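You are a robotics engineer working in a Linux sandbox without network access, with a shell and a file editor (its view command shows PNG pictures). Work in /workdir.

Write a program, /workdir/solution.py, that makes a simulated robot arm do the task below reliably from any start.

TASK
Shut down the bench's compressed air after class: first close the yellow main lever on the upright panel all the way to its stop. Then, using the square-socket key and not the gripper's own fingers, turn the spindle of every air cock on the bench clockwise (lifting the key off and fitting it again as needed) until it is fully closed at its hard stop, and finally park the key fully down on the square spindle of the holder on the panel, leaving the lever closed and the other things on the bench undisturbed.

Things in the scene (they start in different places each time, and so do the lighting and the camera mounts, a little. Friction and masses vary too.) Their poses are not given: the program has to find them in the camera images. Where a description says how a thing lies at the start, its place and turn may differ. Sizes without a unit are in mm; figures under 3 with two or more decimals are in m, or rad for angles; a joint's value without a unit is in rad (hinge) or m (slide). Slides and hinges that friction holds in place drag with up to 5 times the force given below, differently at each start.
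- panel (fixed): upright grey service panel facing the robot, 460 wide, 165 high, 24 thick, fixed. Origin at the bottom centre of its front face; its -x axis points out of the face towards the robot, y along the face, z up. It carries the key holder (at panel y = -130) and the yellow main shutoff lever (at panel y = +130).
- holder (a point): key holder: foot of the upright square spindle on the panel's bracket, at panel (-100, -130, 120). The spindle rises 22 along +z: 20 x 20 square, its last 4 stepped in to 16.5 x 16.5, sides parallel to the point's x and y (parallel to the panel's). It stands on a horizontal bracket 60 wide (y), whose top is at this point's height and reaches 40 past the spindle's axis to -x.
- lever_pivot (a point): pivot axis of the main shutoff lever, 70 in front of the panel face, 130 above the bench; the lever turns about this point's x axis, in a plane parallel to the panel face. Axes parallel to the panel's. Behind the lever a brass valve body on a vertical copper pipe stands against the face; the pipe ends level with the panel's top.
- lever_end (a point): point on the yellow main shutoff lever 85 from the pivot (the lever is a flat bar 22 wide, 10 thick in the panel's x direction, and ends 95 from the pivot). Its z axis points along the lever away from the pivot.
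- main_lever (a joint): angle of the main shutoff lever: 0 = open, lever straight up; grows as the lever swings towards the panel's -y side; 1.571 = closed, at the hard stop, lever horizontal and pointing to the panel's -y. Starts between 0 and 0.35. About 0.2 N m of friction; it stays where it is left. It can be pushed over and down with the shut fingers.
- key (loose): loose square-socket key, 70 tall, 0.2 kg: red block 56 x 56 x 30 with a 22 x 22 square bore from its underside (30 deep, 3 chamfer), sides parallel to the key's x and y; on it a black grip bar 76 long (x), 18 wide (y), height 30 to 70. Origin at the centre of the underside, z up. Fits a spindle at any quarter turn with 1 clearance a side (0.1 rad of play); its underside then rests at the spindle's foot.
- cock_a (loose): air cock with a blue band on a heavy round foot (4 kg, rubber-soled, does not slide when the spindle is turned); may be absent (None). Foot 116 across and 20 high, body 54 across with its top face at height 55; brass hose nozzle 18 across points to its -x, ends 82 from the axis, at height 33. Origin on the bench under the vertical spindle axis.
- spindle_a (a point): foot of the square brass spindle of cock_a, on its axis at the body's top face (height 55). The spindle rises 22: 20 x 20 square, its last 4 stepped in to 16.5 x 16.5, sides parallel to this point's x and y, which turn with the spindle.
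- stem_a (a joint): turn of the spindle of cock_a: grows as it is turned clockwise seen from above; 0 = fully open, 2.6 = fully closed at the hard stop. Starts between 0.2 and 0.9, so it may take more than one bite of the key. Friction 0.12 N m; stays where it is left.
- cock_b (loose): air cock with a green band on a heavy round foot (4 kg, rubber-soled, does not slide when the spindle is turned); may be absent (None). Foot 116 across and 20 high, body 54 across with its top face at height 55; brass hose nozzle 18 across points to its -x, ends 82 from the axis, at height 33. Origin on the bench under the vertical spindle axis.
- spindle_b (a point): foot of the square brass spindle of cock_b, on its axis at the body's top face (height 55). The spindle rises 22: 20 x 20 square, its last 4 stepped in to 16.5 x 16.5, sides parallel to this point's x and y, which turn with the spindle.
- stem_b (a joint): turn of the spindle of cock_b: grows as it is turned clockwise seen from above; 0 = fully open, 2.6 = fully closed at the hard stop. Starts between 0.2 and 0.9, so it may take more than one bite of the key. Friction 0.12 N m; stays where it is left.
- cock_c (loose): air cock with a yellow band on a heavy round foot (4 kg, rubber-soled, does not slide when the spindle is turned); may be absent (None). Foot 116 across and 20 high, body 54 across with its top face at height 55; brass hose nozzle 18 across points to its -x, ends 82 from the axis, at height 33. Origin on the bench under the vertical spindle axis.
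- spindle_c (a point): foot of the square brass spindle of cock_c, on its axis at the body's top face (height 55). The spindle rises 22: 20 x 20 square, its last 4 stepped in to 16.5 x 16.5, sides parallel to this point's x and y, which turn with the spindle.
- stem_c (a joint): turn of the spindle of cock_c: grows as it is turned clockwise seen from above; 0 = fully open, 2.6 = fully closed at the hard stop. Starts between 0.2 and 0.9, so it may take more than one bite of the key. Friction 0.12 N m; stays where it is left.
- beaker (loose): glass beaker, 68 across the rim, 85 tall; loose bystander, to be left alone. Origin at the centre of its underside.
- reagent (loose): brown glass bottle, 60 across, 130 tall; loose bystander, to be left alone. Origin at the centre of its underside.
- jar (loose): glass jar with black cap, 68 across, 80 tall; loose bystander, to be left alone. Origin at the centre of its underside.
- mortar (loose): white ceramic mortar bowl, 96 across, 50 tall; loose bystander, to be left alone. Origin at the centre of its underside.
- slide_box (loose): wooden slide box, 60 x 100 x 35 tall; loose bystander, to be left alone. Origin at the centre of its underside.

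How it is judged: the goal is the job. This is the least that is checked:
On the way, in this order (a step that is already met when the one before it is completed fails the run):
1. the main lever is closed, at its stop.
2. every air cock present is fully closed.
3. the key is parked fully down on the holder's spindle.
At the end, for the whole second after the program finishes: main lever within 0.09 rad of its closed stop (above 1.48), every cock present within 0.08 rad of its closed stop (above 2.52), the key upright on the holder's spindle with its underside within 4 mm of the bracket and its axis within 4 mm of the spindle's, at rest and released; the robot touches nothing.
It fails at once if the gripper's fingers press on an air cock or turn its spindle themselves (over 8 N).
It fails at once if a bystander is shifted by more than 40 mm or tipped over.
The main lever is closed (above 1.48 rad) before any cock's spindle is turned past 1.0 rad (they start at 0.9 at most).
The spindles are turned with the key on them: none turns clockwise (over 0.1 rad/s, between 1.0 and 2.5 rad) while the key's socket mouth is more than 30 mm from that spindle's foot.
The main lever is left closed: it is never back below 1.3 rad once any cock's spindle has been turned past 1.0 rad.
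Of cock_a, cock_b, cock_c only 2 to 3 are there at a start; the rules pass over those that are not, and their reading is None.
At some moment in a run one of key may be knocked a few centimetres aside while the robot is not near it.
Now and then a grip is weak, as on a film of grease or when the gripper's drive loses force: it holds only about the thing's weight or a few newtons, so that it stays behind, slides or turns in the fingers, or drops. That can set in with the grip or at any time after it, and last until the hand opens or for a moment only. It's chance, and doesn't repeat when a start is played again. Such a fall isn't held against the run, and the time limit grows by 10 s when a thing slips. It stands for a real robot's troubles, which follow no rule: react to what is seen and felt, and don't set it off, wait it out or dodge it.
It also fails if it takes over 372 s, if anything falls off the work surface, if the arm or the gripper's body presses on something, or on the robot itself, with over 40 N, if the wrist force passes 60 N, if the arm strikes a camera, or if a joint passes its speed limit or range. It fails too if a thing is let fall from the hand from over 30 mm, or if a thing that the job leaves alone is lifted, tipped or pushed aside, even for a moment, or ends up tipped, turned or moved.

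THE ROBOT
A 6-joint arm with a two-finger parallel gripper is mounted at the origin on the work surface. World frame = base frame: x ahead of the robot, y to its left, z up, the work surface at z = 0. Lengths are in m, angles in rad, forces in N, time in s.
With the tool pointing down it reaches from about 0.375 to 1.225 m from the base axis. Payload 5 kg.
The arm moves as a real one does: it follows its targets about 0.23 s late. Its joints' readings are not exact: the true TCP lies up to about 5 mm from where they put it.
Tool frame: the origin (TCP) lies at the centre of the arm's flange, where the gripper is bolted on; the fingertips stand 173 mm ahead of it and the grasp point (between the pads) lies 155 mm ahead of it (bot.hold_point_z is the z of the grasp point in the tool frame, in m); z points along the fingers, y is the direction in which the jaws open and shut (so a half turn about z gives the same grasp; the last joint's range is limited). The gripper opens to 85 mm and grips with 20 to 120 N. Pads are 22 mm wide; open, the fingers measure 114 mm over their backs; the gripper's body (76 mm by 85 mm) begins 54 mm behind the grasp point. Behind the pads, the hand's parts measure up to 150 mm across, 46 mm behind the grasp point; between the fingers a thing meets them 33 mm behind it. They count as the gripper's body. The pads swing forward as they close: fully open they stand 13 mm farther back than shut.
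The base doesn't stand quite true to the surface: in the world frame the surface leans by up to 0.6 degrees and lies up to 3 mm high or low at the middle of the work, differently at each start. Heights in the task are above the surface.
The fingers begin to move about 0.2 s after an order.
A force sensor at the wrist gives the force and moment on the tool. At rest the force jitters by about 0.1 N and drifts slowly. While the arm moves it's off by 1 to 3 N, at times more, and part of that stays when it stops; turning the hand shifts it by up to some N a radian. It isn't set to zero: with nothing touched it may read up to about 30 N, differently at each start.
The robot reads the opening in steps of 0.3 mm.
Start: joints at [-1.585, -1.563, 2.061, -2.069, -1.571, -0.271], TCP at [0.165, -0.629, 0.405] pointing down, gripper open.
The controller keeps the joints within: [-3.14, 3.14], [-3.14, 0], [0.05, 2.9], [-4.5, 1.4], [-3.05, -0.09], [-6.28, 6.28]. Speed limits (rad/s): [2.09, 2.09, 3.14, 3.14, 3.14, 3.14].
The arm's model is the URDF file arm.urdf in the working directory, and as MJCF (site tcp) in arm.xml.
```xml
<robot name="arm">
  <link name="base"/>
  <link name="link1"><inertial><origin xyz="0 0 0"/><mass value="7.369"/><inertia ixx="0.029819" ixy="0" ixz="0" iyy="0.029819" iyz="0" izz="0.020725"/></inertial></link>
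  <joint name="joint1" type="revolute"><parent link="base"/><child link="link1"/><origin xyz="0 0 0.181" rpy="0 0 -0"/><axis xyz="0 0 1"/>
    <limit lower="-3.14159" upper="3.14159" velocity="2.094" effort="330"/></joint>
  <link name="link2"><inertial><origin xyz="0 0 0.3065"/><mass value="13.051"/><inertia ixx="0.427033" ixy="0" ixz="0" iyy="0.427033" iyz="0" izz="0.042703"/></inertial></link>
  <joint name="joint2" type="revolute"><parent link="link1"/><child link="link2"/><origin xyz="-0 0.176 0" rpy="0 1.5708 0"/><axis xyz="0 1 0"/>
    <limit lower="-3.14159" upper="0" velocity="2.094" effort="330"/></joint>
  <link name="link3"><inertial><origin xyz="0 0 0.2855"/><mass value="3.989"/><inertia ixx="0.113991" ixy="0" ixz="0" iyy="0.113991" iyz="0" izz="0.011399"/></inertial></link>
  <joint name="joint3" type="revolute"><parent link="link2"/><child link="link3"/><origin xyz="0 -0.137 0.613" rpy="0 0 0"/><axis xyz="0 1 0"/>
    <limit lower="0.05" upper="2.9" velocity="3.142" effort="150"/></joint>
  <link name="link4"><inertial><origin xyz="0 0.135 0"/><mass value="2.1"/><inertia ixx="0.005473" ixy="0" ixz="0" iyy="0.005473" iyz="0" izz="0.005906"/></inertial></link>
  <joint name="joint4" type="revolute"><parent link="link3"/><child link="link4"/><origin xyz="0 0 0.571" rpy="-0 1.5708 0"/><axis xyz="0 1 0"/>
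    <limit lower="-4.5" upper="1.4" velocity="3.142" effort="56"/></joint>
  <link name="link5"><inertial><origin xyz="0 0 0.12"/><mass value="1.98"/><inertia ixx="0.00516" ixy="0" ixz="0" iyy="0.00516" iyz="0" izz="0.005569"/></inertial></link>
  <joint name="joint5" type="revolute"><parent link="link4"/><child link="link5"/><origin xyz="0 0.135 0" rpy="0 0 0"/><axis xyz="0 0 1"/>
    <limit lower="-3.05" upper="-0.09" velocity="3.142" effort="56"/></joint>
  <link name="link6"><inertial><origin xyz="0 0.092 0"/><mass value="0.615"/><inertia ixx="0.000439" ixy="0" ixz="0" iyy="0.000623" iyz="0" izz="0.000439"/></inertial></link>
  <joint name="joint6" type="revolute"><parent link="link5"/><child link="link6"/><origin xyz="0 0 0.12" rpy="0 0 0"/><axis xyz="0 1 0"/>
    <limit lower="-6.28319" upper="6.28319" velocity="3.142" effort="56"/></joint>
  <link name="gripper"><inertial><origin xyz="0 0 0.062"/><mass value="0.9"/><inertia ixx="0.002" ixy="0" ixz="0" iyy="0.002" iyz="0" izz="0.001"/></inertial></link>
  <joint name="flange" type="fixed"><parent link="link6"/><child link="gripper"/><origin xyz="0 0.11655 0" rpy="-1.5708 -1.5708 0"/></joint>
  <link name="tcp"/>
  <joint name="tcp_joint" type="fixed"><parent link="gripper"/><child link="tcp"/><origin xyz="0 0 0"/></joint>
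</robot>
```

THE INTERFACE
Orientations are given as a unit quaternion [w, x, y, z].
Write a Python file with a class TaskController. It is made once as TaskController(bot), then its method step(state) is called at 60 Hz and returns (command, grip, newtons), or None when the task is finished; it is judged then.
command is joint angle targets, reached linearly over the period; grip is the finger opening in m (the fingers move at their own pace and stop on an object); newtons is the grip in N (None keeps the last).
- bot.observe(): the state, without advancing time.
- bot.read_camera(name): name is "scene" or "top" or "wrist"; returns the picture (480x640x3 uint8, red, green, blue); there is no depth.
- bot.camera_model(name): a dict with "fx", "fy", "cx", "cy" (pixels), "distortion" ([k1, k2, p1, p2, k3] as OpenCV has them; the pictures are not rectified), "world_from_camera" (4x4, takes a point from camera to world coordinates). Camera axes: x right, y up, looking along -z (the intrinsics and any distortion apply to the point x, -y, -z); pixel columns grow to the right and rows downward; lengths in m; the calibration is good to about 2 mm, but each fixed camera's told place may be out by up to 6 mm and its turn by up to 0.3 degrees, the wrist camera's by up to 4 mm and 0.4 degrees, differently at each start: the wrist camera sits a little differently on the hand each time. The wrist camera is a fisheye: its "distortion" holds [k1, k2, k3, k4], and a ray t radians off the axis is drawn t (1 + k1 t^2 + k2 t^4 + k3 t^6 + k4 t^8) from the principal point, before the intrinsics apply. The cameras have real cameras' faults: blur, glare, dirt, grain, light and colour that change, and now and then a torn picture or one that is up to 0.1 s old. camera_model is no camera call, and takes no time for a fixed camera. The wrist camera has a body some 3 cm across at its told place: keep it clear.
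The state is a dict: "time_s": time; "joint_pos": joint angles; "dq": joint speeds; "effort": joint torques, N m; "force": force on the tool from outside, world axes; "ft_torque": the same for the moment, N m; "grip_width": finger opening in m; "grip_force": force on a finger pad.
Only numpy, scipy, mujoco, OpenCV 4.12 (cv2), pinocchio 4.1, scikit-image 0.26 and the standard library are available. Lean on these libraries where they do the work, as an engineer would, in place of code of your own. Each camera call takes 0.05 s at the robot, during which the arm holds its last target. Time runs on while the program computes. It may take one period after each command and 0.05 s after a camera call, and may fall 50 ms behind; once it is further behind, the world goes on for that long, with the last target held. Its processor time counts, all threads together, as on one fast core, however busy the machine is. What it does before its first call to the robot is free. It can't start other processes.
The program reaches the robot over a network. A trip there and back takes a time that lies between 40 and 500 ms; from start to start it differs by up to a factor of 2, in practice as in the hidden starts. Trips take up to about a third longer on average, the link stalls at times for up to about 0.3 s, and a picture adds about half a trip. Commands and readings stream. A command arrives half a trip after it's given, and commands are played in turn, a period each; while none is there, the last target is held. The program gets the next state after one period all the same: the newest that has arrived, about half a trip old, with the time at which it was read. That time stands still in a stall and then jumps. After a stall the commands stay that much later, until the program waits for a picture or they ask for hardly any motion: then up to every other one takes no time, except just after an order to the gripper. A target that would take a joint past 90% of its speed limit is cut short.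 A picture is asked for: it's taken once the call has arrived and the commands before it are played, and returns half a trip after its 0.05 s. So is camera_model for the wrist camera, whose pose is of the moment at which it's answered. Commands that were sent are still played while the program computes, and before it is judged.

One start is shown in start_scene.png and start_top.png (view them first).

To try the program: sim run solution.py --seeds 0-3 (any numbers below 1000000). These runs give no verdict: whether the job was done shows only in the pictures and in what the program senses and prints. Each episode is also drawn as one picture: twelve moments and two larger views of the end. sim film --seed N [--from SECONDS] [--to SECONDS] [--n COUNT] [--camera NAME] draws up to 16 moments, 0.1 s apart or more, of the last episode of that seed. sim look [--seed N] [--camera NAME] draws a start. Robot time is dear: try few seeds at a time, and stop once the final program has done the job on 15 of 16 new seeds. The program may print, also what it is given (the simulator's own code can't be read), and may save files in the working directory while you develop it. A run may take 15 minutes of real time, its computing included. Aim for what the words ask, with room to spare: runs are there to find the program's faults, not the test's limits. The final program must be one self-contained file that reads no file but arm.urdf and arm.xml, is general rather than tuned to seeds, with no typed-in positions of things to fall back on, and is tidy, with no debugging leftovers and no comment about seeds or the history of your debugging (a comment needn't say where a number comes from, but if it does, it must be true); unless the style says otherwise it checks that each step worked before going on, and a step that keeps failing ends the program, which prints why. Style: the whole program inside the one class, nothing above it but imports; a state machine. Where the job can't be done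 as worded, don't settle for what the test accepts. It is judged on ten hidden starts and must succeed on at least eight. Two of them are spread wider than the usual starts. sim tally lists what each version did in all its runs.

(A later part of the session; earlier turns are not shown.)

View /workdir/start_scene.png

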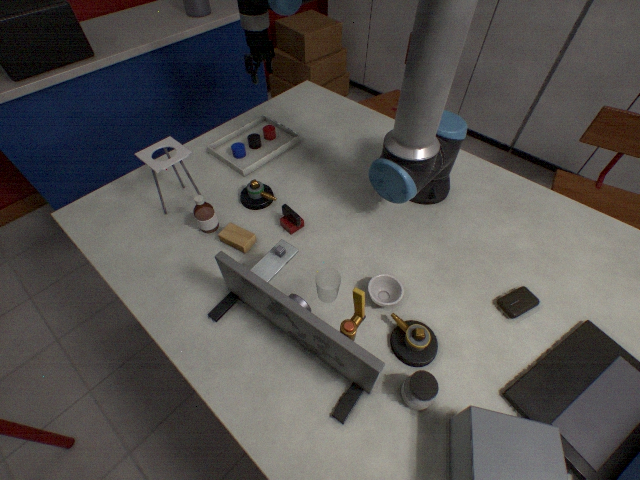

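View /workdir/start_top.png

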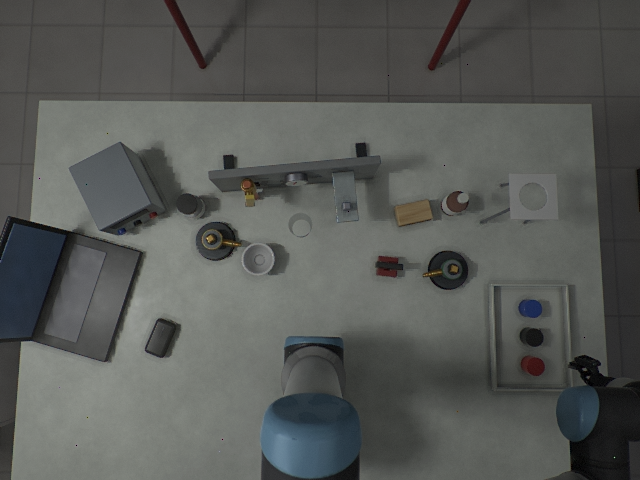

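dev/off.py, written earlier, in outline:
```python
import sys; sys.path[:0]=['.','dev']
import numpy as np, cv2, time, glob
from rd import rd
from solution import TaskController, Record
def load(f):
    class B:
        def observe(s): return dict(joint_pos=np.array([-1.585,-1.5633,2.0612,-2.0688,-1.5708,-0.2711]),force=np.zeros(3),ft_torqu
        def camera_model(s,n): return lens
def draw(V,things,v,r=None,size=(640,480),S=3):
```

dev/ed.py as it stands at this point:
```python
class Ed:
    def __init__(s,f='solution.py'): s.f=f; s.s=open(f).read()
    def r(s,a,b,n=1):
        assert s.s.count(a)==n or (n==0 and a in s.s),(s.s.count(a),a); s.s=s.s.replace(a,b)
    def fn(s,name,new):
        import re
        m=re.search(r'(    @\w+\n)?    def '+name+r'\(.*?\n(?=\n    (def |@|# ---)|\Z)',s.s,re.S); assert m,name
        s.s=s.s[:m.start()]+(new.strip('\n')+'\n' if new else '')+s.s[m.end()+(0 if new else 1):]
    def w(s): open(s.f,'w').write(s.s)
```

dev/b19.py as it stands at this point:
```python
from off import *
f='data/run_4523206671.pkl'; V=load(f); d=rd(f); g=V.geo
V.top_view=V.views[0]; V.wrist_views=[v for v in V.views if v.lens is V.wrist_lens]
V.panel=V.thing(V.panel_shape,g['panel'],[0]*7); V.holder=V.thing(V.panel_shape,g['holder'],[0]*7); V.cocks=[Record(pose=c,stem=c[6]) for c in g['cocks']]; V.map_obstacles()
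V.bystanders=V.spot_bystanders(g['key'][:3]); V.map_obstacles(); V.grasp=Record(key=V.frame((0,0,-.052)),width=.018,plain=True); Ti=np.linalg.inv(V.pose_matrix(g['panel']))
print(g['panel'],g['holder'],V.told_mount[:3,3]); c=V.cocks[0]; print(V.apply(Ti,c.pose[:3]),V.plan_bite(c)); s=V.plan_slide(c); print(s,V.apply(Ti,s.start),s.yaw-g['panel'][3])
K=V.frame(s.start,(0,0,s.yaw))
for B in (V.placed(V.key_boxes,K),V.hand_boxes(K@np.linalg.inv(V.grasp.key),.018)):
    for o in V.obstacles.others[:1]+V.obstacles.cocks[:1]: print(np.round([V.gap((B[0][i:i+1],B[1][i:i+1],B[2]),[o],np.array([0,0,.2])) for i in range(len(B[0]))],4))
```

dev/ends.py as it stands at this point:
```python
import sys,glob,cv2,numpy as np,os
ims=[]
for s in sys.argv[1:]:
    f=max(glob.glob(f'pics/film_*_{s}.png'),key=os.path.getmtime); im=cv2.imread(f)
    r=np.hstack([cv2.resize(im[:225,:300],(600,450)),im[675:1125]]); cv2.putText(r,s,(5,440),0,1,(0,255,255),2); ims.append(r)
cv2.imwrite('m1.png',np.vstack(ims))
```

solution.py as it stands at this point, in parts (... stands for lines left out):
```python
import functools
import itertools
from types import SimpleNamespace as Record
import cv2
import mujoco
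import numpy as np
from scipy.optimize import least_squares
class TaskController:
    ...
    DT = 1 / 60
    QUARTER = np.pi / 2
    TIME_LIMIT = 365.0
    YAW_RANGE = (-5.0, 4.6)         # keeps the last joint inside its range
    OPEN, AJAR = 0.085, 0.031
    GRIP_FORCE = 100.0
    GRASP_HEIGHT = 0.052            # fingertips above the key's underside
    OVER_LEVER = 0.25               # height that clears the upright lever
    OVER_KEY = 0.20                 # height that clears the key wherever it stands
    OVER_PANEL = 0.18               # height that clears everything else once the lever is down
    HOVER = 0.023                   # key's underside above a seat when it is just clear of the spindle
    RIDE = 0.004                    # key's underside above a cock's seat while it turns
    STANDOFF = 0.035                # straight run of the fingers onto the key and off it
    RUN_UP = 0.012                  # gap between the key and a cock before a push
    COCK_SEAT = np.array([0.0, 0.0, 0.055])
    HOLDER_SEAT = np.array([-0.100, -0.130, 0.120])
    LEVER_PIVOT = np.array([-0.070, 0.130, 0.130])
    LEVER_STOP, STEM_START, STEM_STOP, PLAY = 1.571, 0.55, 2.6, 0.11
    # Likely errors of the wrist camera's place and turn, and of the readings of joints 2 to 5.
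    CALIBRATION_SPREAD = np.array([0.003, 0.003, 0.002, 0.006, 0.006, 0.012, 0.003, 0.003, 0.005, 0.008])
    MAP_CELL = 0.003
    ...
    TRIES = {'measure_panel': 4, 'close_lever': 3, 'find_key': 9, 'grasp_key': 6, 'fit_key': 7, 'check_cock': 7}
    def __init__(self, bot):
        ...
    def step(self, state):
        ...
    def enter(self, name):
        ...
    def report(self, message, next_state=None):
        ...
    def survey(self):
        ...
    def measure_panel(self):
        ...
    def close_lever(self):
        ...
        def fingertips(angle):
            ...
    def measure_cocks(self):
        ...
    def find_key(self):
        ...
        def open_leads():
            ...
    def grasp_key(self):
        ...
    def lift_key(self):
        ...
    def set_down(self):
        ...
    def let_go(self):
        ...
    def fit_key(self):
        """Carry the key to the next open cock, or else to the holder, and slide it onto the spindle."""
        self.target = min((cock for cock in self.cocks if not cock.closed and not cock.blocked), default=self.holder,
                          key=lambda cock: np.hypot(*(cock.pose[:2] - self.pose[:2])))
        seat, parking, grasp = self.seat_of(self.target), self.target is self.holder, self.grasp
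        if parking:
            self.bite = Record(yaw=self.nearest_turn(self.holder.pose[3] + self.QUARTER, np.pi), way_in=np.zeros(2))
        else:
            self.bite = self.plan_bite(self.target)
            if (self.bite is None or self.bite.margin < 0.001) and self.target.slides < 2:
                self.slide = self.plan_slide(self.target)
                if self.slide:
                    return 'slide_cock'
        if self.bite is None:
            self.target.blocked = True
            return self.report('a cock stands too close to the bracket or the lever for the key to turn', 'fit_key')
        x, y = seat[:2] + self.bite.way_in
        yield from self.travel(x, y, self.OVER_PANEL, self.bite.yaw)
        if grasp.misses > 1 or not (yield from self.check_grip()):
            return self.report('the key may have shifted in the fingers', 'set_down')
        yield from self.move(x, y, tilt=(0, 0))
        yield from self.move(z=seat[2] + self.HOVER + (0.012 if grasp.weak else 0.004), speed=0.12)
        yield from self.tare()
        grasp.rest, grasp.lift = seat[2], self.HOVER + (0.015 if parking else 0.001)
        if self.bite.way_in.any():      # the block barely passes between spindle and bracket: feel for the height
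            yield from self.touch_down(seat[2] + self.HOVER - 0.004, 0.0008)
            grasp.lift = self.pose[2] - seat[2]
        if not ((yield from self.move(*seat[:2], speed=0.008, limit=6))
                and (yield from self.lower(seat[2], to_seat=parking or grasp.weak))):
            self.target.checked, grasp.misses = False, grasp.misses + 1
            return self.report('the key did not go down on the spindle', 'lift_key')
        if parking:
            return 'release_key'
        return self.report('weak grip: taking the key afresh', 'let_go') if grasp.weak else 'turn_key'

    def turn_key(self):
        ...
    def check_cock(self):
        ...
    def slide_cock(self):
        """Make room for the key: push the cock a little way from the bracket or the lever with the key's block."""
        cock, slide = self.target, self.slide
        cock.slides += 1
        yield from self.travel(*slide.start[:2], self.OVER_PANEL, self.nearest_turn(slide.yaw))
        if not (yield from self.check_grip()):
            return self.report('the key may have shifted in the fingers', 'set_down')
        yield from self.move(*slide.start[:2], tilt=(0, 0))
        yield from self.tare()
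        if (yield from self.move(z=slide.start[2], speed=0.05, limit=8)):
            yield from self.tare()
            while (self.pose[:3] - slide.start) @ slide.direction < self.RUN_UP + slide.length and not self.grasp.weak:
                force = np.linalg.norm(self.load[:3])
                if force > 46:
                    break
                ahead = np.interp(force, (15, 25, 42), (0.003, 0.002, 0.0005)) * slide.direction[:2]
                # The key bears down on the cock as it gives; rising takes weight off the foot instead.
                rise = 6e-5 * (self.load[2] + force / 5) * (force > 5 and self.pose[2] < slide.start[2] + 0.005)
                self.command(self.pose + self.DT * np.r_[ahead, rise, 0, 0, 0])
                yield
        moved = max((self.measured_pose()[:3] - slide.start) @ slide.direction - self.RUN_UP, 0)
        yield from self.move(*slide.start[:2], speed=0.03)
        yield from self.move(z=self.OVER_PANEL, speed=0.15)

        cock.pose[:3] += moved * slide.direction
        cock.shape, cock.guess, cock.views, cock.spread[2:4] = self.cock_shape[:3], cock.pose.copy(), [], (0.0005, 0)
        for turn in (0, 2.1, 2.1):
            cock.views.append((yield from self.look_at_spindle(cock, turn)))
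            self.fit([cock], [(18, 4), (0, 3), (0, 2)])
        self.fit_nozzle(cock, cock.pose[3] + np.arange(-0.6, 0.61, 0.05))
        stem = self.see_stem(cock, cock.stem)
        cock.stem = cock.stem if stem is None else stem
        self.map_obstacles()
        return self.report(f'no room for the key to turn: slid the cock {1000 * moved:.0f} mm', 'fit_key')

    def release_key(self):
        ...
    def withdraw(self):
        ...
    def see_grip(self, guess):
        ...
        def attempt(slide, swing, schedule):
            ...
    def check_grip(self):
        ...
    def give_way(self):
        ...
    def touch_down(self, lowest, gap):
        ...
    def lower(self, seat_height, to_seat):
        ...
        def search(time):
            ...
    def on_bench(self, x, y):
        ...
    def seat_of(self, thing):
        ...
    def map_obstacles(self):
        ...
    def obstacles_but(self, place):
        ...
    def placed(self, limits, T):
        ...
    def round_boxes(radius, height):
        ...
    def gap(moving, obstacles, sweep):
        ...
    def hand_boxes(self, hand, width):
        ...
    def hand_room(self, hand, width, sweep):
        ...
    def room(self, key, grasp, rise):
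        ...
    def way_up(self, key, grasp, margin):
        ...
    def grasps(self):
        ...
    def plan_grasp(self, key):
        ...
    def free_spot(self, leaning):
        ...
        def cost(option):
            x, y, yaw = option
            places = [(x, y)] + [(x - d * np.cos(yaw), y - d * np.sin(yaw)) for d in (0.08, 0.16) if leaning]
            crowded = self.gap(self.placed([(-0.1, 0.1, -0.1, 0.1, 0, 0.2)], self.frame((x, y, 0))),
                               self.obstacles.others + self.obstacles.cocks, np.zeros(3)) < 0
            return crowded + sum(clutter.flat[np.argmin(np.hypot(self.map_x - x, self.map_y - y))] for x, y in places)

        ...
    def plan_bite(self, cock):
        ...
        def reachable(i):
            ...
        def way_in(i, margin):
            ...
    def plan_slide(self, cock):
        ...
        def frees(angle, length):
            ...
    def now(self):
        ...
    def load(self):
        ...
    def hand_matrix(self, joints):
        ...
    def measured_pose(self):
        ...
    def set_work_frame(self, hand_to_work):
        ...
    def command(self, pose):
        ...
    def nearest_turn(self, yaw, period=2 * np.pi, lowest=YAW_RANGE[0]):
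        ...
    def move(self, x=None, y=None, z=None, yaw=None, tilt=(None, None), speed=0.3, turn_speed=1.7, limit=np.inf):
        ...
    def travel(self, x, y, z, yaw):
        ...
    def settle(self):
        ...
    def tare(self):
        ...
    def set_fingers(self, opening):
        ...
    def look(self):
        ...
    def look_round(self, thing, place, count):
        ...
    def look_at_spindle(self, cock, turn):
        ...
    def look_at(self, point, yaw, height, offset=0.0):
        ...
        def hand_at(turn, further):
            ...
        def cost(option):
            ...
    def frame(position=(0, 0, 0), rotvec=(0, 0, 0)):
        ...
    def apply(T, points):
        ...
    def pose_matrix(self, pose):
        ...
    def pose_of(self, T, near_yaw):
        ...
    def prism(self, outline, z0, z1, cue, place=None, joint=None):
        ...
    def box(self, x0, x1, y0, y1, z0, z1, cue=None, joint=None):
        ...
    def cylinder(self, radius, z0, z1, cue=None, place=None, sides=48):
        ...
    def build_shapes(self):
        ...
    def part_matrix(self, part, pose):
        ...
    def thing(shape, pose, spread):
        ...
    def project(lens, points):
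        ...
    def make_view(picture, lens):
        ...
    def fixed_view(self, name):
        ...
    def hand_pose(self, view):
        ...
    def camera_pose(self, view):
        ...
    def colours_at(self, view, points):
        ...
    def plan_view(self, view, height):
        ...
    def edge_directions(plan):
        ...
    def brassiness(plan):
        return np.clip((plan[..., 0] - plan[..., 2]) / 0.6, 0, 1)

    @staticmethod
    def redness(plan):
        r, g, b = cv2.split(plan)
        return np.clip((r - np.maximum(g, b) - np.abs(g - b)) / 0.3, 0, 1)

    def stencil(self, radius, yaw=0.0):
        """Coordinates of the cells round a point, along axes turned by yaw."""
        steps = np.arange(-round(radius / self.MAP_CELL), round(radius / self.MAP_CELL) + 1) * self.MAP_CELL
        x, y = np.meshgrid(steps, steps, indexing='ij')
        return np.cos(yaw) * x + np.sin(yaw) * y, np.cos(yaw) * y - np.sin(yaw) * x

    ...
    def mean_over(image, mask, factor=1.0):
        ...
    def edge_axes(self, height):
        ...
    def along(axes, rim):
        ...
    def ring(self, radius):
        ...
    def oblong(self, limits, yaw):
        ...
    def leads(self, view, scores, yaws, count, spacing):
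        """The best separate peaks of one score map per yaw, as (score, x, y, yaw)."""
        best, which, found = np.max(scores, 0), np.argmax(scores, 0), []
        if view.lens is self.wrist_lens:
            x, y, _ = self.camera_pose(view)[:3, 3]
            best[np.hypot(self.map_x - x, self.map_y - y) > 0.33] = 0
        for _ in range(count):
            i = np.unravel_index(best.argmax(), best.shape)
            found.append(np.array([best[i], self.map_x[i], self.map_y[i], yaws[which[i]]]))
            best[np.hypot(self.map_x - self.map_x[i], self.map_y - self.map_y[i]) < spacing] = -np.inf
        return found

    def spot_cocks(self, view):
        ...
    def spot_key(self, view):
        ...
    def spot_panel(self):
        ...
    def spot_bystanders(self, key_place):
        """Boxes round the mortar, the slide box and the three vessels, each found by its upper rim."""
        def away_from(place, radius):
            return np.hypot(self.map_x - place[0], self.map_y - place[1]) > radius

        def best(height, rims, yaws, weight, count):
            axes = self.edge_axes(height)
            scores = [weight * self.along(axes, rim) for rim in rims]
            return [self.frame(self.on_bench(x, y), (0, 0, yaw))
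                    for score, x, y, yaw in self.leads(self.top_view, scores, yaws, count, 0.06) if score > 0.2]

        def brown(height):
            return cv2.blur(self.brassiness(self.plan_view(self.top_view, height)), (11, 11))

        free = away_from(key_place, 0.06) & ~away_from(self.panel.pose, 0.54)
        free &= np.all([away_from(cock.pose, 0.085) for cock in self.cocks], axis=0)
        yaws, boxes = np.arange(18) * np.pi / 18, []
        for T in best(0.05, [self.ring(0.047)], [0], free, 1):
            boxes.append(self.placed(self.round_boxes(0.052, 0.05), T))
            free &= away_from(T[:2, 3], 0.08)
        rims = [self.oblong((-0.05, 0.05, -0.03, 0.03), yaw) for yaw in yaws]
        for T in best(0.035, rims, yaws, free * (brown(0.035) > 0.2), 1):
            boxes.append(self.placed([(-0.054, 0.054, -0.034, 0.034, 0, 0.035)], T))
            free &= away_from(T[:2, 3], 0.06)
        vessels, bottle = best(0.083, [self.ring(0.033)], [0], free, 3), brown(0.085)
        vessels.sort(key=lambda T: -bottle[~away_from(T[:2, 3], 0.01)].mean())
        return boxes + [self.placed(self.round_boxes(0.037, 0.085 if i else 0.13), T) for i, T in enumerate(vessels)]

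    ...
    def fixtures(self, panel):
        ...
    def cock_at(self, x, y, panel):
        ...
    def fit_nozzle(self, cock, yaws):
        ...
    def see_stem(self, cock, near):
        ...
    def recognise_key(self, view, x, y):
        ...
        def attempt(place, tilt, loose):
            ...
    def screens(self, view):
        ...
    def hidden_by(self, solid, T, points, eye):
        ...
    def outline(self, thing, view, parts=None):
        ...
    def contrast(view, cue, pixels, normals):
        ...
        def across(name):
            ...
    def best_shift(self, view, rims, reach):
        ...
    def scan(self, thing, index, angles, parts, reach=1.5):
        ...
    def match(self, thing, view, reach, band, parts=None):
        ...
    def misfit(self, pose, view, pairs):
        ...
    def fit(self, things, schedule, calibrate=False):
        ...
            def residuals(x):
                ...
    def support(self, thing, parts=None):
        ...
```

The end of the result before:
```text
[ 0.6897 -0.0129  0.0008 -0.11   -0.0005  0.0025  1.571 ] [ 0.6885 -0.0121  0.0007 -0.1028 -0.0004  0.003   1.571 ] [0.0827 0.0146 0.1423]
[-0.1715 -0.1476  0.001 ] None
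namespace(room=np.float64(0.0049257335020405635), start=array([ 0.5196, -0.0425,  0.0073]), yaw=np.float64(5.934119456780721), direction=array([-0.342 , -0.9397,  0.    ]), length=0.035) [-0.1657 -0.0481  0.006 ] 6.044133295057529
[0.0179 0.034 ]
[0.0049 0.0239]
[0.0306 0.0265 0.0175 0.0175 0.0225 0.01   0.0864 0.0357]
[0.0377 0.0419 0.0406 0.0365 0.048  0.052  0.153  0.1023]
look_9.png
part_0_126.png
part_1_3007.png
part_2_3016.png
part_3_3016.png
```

```bash
cd /workdir && grep -n "def edge_axes" -A11 solution.py; cat > dev/b20.py <<'E'
from off import *
from multiprocessing import Pool
def axes(V,height,boost):
    total, weights = 0, 1
    for view in (V.top_view, *V.wrist_views):
        grey = V.plan_view(view, height).mean(2)
        slope = cv2.Sobel(grey, -1, 0, 1, scale=1 / 8) + 1j * cv2.Sobel(grey, -1, 1, 0, scale=1 / 8)
        x, y, _ = V.camera_pose(view)[:3, 3]
        weight = 1 if view is V.top_view else np.exp(-(np.hypot(V.map_x - x, V.map_y - y) / 0.2) ** 2)
        if any(view is w for w in V.wrist_views[-2:]): weight=weight+boost*np.exp(-(np.hypot(V.map_x - V.kp[0], V.map_y - V.kp[1]) / 0.13) ** 4)
        total, weights = total + weight * slope ** 2 / (np.abs(slope) ** 2 + 0.004 ** 2), weights + weight
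    return total / weights
def run(f):
    V=load(f'data/run_{f}.pkl'); d=rd(f'data/run_{f}.pkl'); g=V.geo; o=[f]
    i=next(i for i,v in enumerate(V.views) if v.state=='grasp_key'); V.top_view=V.views[0]; V.wrist_views=[v for v in V.views[:i+1] if v.lens is V.wrist_lens]
    key=V.kp=next(x[0]['key'] for x in d['geo'] if x[0]['key'] is not None); C=next(x[0]['cocks'] for x in d['geo'] if x[0]['cocks'])
    aw=lambda p,r:np.hypot(V.map_x-p[0],V.map_y-p[1])>r
    free=aw(key,.06)&~aw(g['panel'],.54)&np.all([aw(c,.085) for c in C],0)&(V.map_x<g['panel'][0]+.2)
    mo=V.leads(V.top_view,[free*V.along(axes(V,.05,0),V.ring(.047))],[0],1,.06)[0]; free&=aw(mo[1:3],.08); o[0]+=f' key {key[:2]}'
    for b in (0,4,12):
        s=V.along(axes(V,.083,b),V.ring(.033))
        o.append('    '+' '.join(f'{l[0]:.2f}({l[1]*1000:.0f},{l[2]*1000:.0f})'+('*' if np.hypot(*(l[1:3]-key[:2]))<.14 else ' ') for l in V.leads(V.top_view,[s*free],[0],5,.06)))
    return '\n'.join(o)
with Pool(4) as p: print('\n'.join(p.map(run,['4523206671','3369050424','9203536381','9203609309','9203643519','7365235561','7365370961','7842960967','7843000400','7843261446','8691214726','9203661048','718917350','719143028','719119092','1094239516'])))
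E
python dev/b20.py
```

```text
1072:    def edge_axes(self, height):
1073-        """Edge normals on a level plane, as doubled angles, averaged over the views that are near each cell."""
1074-        total, weights = 0, 1
1075-        for view in (self.top_view, *self.wrist_views):
1076-            grey = self.plan_view(view, height).mean(2)
1077-            slope = cv2.Sobel(grey, -1, 0, 1, scale=1 / 8) + 1j * cv2.Sobel(grey, -1, 1, 0, scale=1 / 8)
1078-            x, y, _ = self.camera_pose(view)[:3, 3]
1079-            weight = 1 if view is self.top_view else np.exp(-(np.hypot(self.map_x - x, self.map_y - y) / 0.2) ** 2)
1080-            total, weights = total + weight * slope ** 2 / (np.abs(slope) ** 2 + 0.004 ** 2), weights + weight
1081-        return total / weights
1082-
1083-    @staticmethod
4523206671 key [0.5611 0.0629]
    0.39(632,348)  0.31(617,-423)  0.20(671,-528)  0.17(203,-186)  0.17(578,-18)*
    0.39(632,348)  0.31(617,-423)  0.29(581,-18)* 0.20(671,-528)  0.17(203,-186) 
    0.39(632,348)  0.36(581,-18)* 0.31(617,-423)  0.20(671,-528)  0.20(698,108) 
3369050424 key [ 0.5326 -0.3502]
    0.49(548,18)  0.40(593,-381)* 0.39(605,372)  0.19(617,-492)  0.18(596,-117) 
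    0.49(548,18)  0.45(593,-387)* 0.39(605,372)  0.19(515,-291)* 0.19(617,-492) 
    0.49(548,18)  0.49(593,-387)* 0.39(605,372)  0.21(521,-276)* 0.19(566,-483)*
9203536381 key [0.4376 0.1562]
    0.39(662,327)  0.38(542,60)  0.33(602,-384)  0.19(782,201)  0.19(641,-177) 
    0.39(542,60)  0.39(662,327)  0.33(602,-384)  0.19(782,201)  0.19(641,-177) 
    0.40(542,60)  0.39(662,327)  0.33(602,-384)  0.19(782,201)  0.19(641,-177) 
9203609309 key [ 0.5426 -0.0254]
    0.43(581,-363)  0.40(590,30)* 0.38(647,375)  0.21(278,405)  0.19(689,420) 
    0.43(581,-363)  0.41(593,30)* 0.38(647,375)  0.21(278,405)  0.19(689,420) 
    0.44(593,30)* 0.43(581,-363)  0.38(647,375)  0.21(278,405)  0.21(662,33)*
9203643519 key [0.4577 0.1467]
    0.49(452,33)* 0.44(608,357)  0.37(554,-381)  0.22(701,-231)  0.20(602,-192) 
    0.51(455,33)* 0.44(608,357)  0.37(554,-381)  0.22(701,-231)  0.20(521,144)*
    0.53(455,33)* 0.44(608,357)  0.37(554,-381)  0.25(521,144)* 0.22(701,-231) 
7365235561 key [ 0.4914 -0.1715]
    0.42(557,63)  0.40(590,-378)  0.37(635,354)  0.18(707,-129)  0.17(692,300) 
    0.42(557,63)  0.40(590,-378)  0.37(635,354)  0.18(707,-129)  0.17(692,300) 
    0.42(557,63)  0.40(590,-378)  0.37(635,354)  0.19(587,-225)* 0.18(707,-129) 
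7365370961 key [0.4723 0.1706]
    0.32(563,0)  0.29(626,-345)  0.28(647,378)  0.26(548,180)* 0.21(719,213) 
    0.33(551,180)* 0.33(563,0)  0.29(626,-345)  0.28(647,378)  0.21(719,213) 
    0.39(545,171)* 0.34(563,0)  0.29(626,-345)  0.28(647,378)  0.24(641,207) 
7842960967 key [ 0.4605 -0.2152]
    0.53(509,-12)  0.34(569,360)  0.25(653,-342)  0.18(578,300)  0.18(695,33) 
    0.53(509,-12)  0.34(569,360)  0.25(653,-342)  0.18(578,300)  0.18(695,33) 
    0.53(509,-12)  0.34(569,360)  0.25(653,-342)  0.19(404,-183)* 0.18(578,300) 
7843000400 key [ 0.4121 -0.0215]
    0.44(551,69)  0.30(623,303)  0.30(623,-360)  0.20(800,-183)  0.19(731,12) 
    0.44(551,69)  0.30(623,303)  0.30(623,-360)  0.20(308,-48)* 0.20(800,-183) 
    0.44(551,69)  0.30(623,303)  0.30(623,-360)  0.24(308,-48)* 0.22(482,-75)*
7843261446 key [ 0.4731 -0.2368]
    0.39(584,348)  0.29(548,-363)  0.28(446,-21)  0.19(389,-417)  0.18(461,507) 
    0.39(584,348)  0.33(551,-363)  0.28(446,-21)  0.22(491,-375)* 0.20(419,-171)*
    0.39(584,348)  0.35(551,-363)  0.28(446,-21)  0.26(491,-375)* 0.25(422,-171)*
8691214726 key [0.5628 0.2027]
    0.40(560,15)  0.37(593,-357)  0.36(752,411)  0.22(278,411)  0.20(572,-420) 
    0.40(560,15)  0.37(593,-357)  0.36(752,411)  0.22(278,411)  0.20(572,-420) 
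    0.40(560,15)  0.37(593,-357)  0.36(752,411)  0.23(662,213)* 0.23(677,150)*
9203661048 key [0.4123 0.2648]
    0.52(446,51)  0.32(623,-354)  0.25(644,375)  0.21(578,-213)  0.19(620,-510) 
    0.52(446,51)  0.32(623,-354)  0.25(644,375)  0.21(578,-213)  0.19(620,-510) 
    0.52(446,51)  0.32(623,-354)  0.25(644,375)  0.21(578,-213)  0.21(317,396) 
718917350 key [0.5191 0.1024]
    0.32(581,345)  0.31(599,-399)  0.30(422,-126)  0.20(728,87)  0.18(881,-411) 
    0.32(581,345)  0.31(599,-399)  0.30(422,-126)  0.20(728,87)  0.18(455,177)*
    0.32(581,345)  0.31(599,-399)  0.30(422,-126)  0.25(455,177)* 0.20(728,87) 
719143028 key [0.5708 0.0342]
    0.50(464,18)* 0.34(623,375)  0.32(689,-387)  0.18(794,360)  0.18(599,438) 
    0.52(464,15)* 0.34(623,375)  0.32(689,-387)  0.18(794,360)  0.18(599,438) 
    0.54(464,15)* 0.34(623,375)  0.32(689,-387)  0.18(794,360)  0.18(689,18)*
719119092 key [0.4401 0.1084]
    0.41(413,12)* 0.31(644,363)  0.25(584,-384)  0.17(692,318)  0.16(593,-576) 
    0.45(413,12)* 0.31(644,363)  0.25(584,-384)  0.19(485,177)* 0.17(692,318) 
    0.47(413,12)* 0.31(644,363)  0.25(584,-384)  0.23(485,177)* 0.17(692,318) 
1094239516 key [0.4768 0.3938]
    0.40(572,-399)  0.35(656,333)  0.33(527,-6)  0.15(623,-519)  0.15(536,-507) 
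    0.40(572,-399)  0.34(656,336)  0.33(527,-6)  0.17(545,336)* 0.15(623,-519) 
    0.40(572,-399)  0.34(656,342)  0.33(527,-6)  0.22(545,336)* 0.17(437,318)*
```

```bash
cd /workdir && cat > dev/e35.py <<'E'
from ed import Ed
e=Ed()
e.fn('edge_axes','''
    def edge_axes(self, height, recency=0):
        """Edge normals on a level plane, as doubled angles, averaged over the views that are near each cell.

        Recency is a map of extra weight for the last two wrist views.
        """
        total, weights = 0, 1
        for age, view in enumerate((*self.wrist_views[::-1], self.top_view)):
            grey = self.plan_view(view, height).mean(2)
            slope = cv2.Sobel(grey, -1, 0, 1, scale=1 / 8) + 1j * cv2.Sobel(grey, -1, 1, 0, scale=1 / 8)
            nearness = np.exp(-(self.map_distance(self.camera_pose(view)[:2, 3]) / 0.2) ** 2)
            weight = 1 if view is self.top_view else nearness + recency * (age < 2)
            total, weights = total + weight * slope ** 2 / (np.abs(slope) ** 2 + 0.004 ** 2), weights + weight
        return total / weights
''')
e.r("""    def stencil(self""","""    def map_distance(self, place):
        return np.hypot(self.map_x - place[0], self.map_y - place[1])

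    def stencil(self""")
e.r("""        def away_from(place, radius):
            return np.hypot(self.map_x - place[0], self.map_y - place[1]) > radius

""","")
e.r("""        \"\"\"Boxes round the mortar, the slide box and the three vessels, each found by its upper rim.\"\"\"
""","""        \"\"\"Boxes round the mortar, the slide box and the three vessels, each found by its upper rim.

        A knocked key may have moved its neighbours, so round the key the latest views count most.
        \"\"\"
""")
e.r("axes = self.edge_axes(height)","axes = self.edge_axes(height, 8 * np.exp(-(self.map_distance(key_place) / 0.13) ** 4))")
e.r("""        free = away_from(key_place, 0.06) & ~away_from(self.panel.pose, 0.54)
        free &= np.all([away_from(cock.pose, 0.085) for cock in self.cocks], axis=0)
""","""        free = (self.map_distance(self.panel.pose) < 0.54) & (self.map_x < self.panel.pose[0] + 0.2)
        for place, radius in [(key_place, 0.06)] + [(cock.pose, 0.085) for cock in self.cocks]:
            free &= self.map_distance(place) > radius
""")
e.r("away_from(T[:2, 3], 0.08)","self.map_distance(T[:2, 3]) > 0.08")
e.r("away_from(T[:2, 3], 0.06)","self.map_distance(T[:2, 3]) > 0.06")
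e.r("~away_from(T[:2, 3], 0.01)","self.map_distance(T[:2, 3]) < 0.01")
e.r("""            x, y, _ = self.camera_pose(view)[:3, 3]
            best[np.hypot(self.map_x - x, self.map_y - y) > 0.33] = 0
""","""            best[self.map_distance(self.camera_pose(view)[:2, 3]) > 0.33] = 0
""")
e.r("best[np.hypot(self.map_x - self.map_x[i], self.map_y - self.map_y[i]) < spacing]","best[self.map_distance(found[-1][1:3]) < spacing]")
e.r("sum(clutter.flat[np.argmin(np.hypot(self.map_x - x, self.map_y - y))] for x, y in places)","sum(clutter.flat[np.argmin(self.map_distance(place))] for place in places)")
i=e.s.index("        if (yield from self.move(z=slide.start[2]"); j=e.s.index("        moved = max(")
e.s=e.s[:i]+'''        if not (yield from self.move(z=slide.start[2], speed=0.03, limit=6)):
            yield from self.move(z=self.OVER_PANEL, speed=0.15)
            cock.slides = self.SLIDES
            return self.report('the way down beside the cock is blocked', 'fit_key')
        yield from self.tare()
        while (self.pose[:3] - slide.start) @ slide.direction < self.RUN_UP + slide.length and not self.grasp.weak:
            force = np.linalg.norm(self.load[:3])
            if force > 46:
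                break
            ahead = np.interp(force, (15, 25, 42), (0.003, 0.002, 0.0005)) * slide.direction[:2]
            # The key bears down on the cock as it gives; rising takes weight off the foot instead.
            rise = 6e-5 * (self.load[2] + force / 5) * (force > 5 and self.pose[2] < slide.start[2] + 0.005)
            self.command(self.pose + self.DT * np.r_[ahead, rise, 0, 0, 0])
            yield
'''+e.s[j:]
e.r("self.target.slides < 2","self.target.slides < self.SLIDES")
e.r("    COCK_SEAT =","    SLIDES = 2                      # pushes allowed for each cock\n    COCK_SEAT =")
e.w()
E
python dev/e35.py; awk 'length>120{print FNR": "length}' solution.py; python dev/b19.py | sed -n 2,3p; python dev/b4.py | head -10 | cut -c1-50; sim run solution.py --seeds 3016,4000-4002 2>&1 | cut -c1-200; sim tally | tail -1; python dev/ends.py 3016 4000 4001 4002
```

View /workdir/m1.png

```text
[-0.1715 -0.1476  0.001 ] None
namespace(room=np.float64(0.01004437331313325), start=array([ 0.4683, -0.0474,  0.0073]), yaw=np.float64(6.457718232379019), direction=array([ 0.1736, -0.9848,  0.    ]), length=0.06) [-0.2163 -0.0586  0.0059] 6.567732070655827
9203536381 0.7 0.03 (np.True_, array([0.4376, 0.15
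9203609309 0.67 0.19 None
9203643519 0.7 0.02 (np.True_, array([ 0.4577,  0.
7365235561 0.68 0.04 (np.True_, array([ 0.4914, -0
7365370961 0.68 0.03 (np.False_, array([ 0.4713,  
7842960967 0.82 0.03 (np.True_, array([ 0.4605, -0
7843000400 0.71 0.02 (np.True_, array([ 0.4121, -0
7843261446 0.69 0.02 (np.True_, array([ 0.4731, -0
8691214726 0.79 0.07 (np.False_, array([ 0.5506,  
9203661048 0.78 0.03 (np.True_, array([ 0.4123,  0
seed 3016: ran (321.16 s, 11.57 s of it while the program computed)
  peaks (forces smoothed over 0.04 s; joint_speed as a share of its limit): {'wrist_N': 28.18, 'joint_speed': 0.65}
  printed:
    [ 15.4 s] measure_panel: lever at 0.01 rad
    [ 34.2 s] close_lever: stop felt at 1.56 rad, lever seen at 1.55 rad
    [ 70.2 s] measure_cocks: stems at 0.81, 0.23, 0.36 rad
    [ 93.4 s] lift_key: awkward grasp: standing the key on a free spot first
    [153.4 s] turn_key: turned to 2.67 rad, stop felt
    [158.0 s] check_cock: stem seen at 2.60 rad, closed
    [196.4 s] slide_cock: no room for the key to turn: slid the cock 17 mm
    [221.8 s] slide_cock: no room for the key to turn: slid the cock 0 mm
    [221.8 s] fit_key: a cock stands too close to the bracket or the lever for the key to turn
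    [249.6 s] fit_key: weak grip: taking the key afresh
    [293.1 s] turn_key: turned to 2.67 rad, stop felt
    [297.7 s] check_cock: stem seen at 2.61 rad, closed
    [319.7 s] release_key: key parked, but the job is NOT done: 1 cock(s) had no room for the key
seed 4000: ran (230.6 s, 13.72 s of it while the program computed)
  peaks (forces smoothed over 0.04 s; joint_speed as a share of its limit): {'wrist_N': 23.24, 'joint_speed': 0.68}
  printed:
    [ 16.0 s] measure_panel: lever at 0.29 rad
    [ 33.5 s] close_lever: stop felt at 1.56 rad, lever seen at 1.53 rad
    [ 58.8 s] measure_cocks: stems at 0.80, 0.84 rad
    [ 63.8 s] find_key: no key here
    [ 71.9 s] find_key: no key here
    [107.5 s] lift_key: awkward grasp: standing the key on a free spot first
    [172.7 s] turn_key: turned to 2.66 rad, stop felt
    [177.3 s] check_cock: stem seen at 2.62 rad, closed
    [200.8 s] turn_key: turned to 2.66 rad, stop felt
    [205.5 s] check_cock: stem seen at 2.61 rad, closed
    [229.1 s] release_key: done: lever closed, 2 cocks closed, key parked
seed 4001: ran (260.72 s, 10.7 s of it while the program computed)
  peaks (forces smoothed over 0.04 s; joint_speed as a share of its limit): {'wrist_N': 21.5, 'joint_speed': 0.58}
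  printed:
    [ 14.4 s] measure_panel: lever at 0.28 rad
    [ 35.3 s] close_lever: stop felt at 1.64 rad, lever seen at 1.54 rad
    [ 69.5 s] measure_cocks: stems at 0.79, 0.44, 0.80 rad
    [ 97.9 s] lift_key: awkward grasp: standing the key on a free spot first
    [132.3 s] lift_key: weak grip: taking the key afresh
    [176.4 s] turn_key: turned to 2.64 rad, stop felt
    [180.7 s] check_cock: stem seen at 2.60 rad, closed
    [204.0 s] turn_key: turned to 2.65 rad, stop felt
    [208.3 s] check_cock: stem seen at 2.60 rad, closed
    [231.6 s] turn_key: turned to 2.64 rad, stop felt
    [235.8 s] check_cock: stem seen at 2.60 rad, closed
    [259.3 s] release_key: done: lever closed, 3 cocks closed, key parked
seed 4002: ran (221.52 s, 9.65 s of it while the program computed)
  peaks (forces smoothed over 0.04 s; joint_speed as a share of its limit): {'wrist_N': 17.01, 'joint_speed': 0.62}
  printed:
    [ 15.3 s] measure_panel: lever at 0.19 rad
    [ 34.4 s] close_lever: stop felt at 1.59 rad, lever seen at 1.55 rad
    [ 67.1 s] measure_cocks: stems at 0.37, 0.70, 0.51 rad
    [ 86.9 s] lift_key: weak grip: taking the key afresh
    [134.2 s] turn_key: turned to 2.69 rad, stop felt
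    [138.7 s] check_cock: stem seen at 2.63 rad, closed
    [164.3 s] turn_key: turned to 2.70 rad, stop felt
    [168.8 s] check_cock: stem seen at 2.64 rad, closed
    [193.5 s] turn_key: turned to 2.69 rad, stop felt
    [198.1 s] check_cock: stem seen at 2.62 rad, closed
    [220.1 s] release_key: done: lever closed, 3 cocks closed, key parked
seed 3016 drawn, picture: /workdir/pics/film_79_3016.png
seed 4000 drawn, picture: /workdir/pics/film_79_4000.png
seed 4001 drawn, picture: /workdir/pics/film_79_4001.png
seed 4002 drawn, picture: /workdir/pics/film_79_4002.png
4 run
version 17, solution.py as it stands: 4 runs, on seeds 3016,4000-4002; peak wrist force 28 N, highest fall 0 mm, largest shift of a thing to be left alone 23 mm
```

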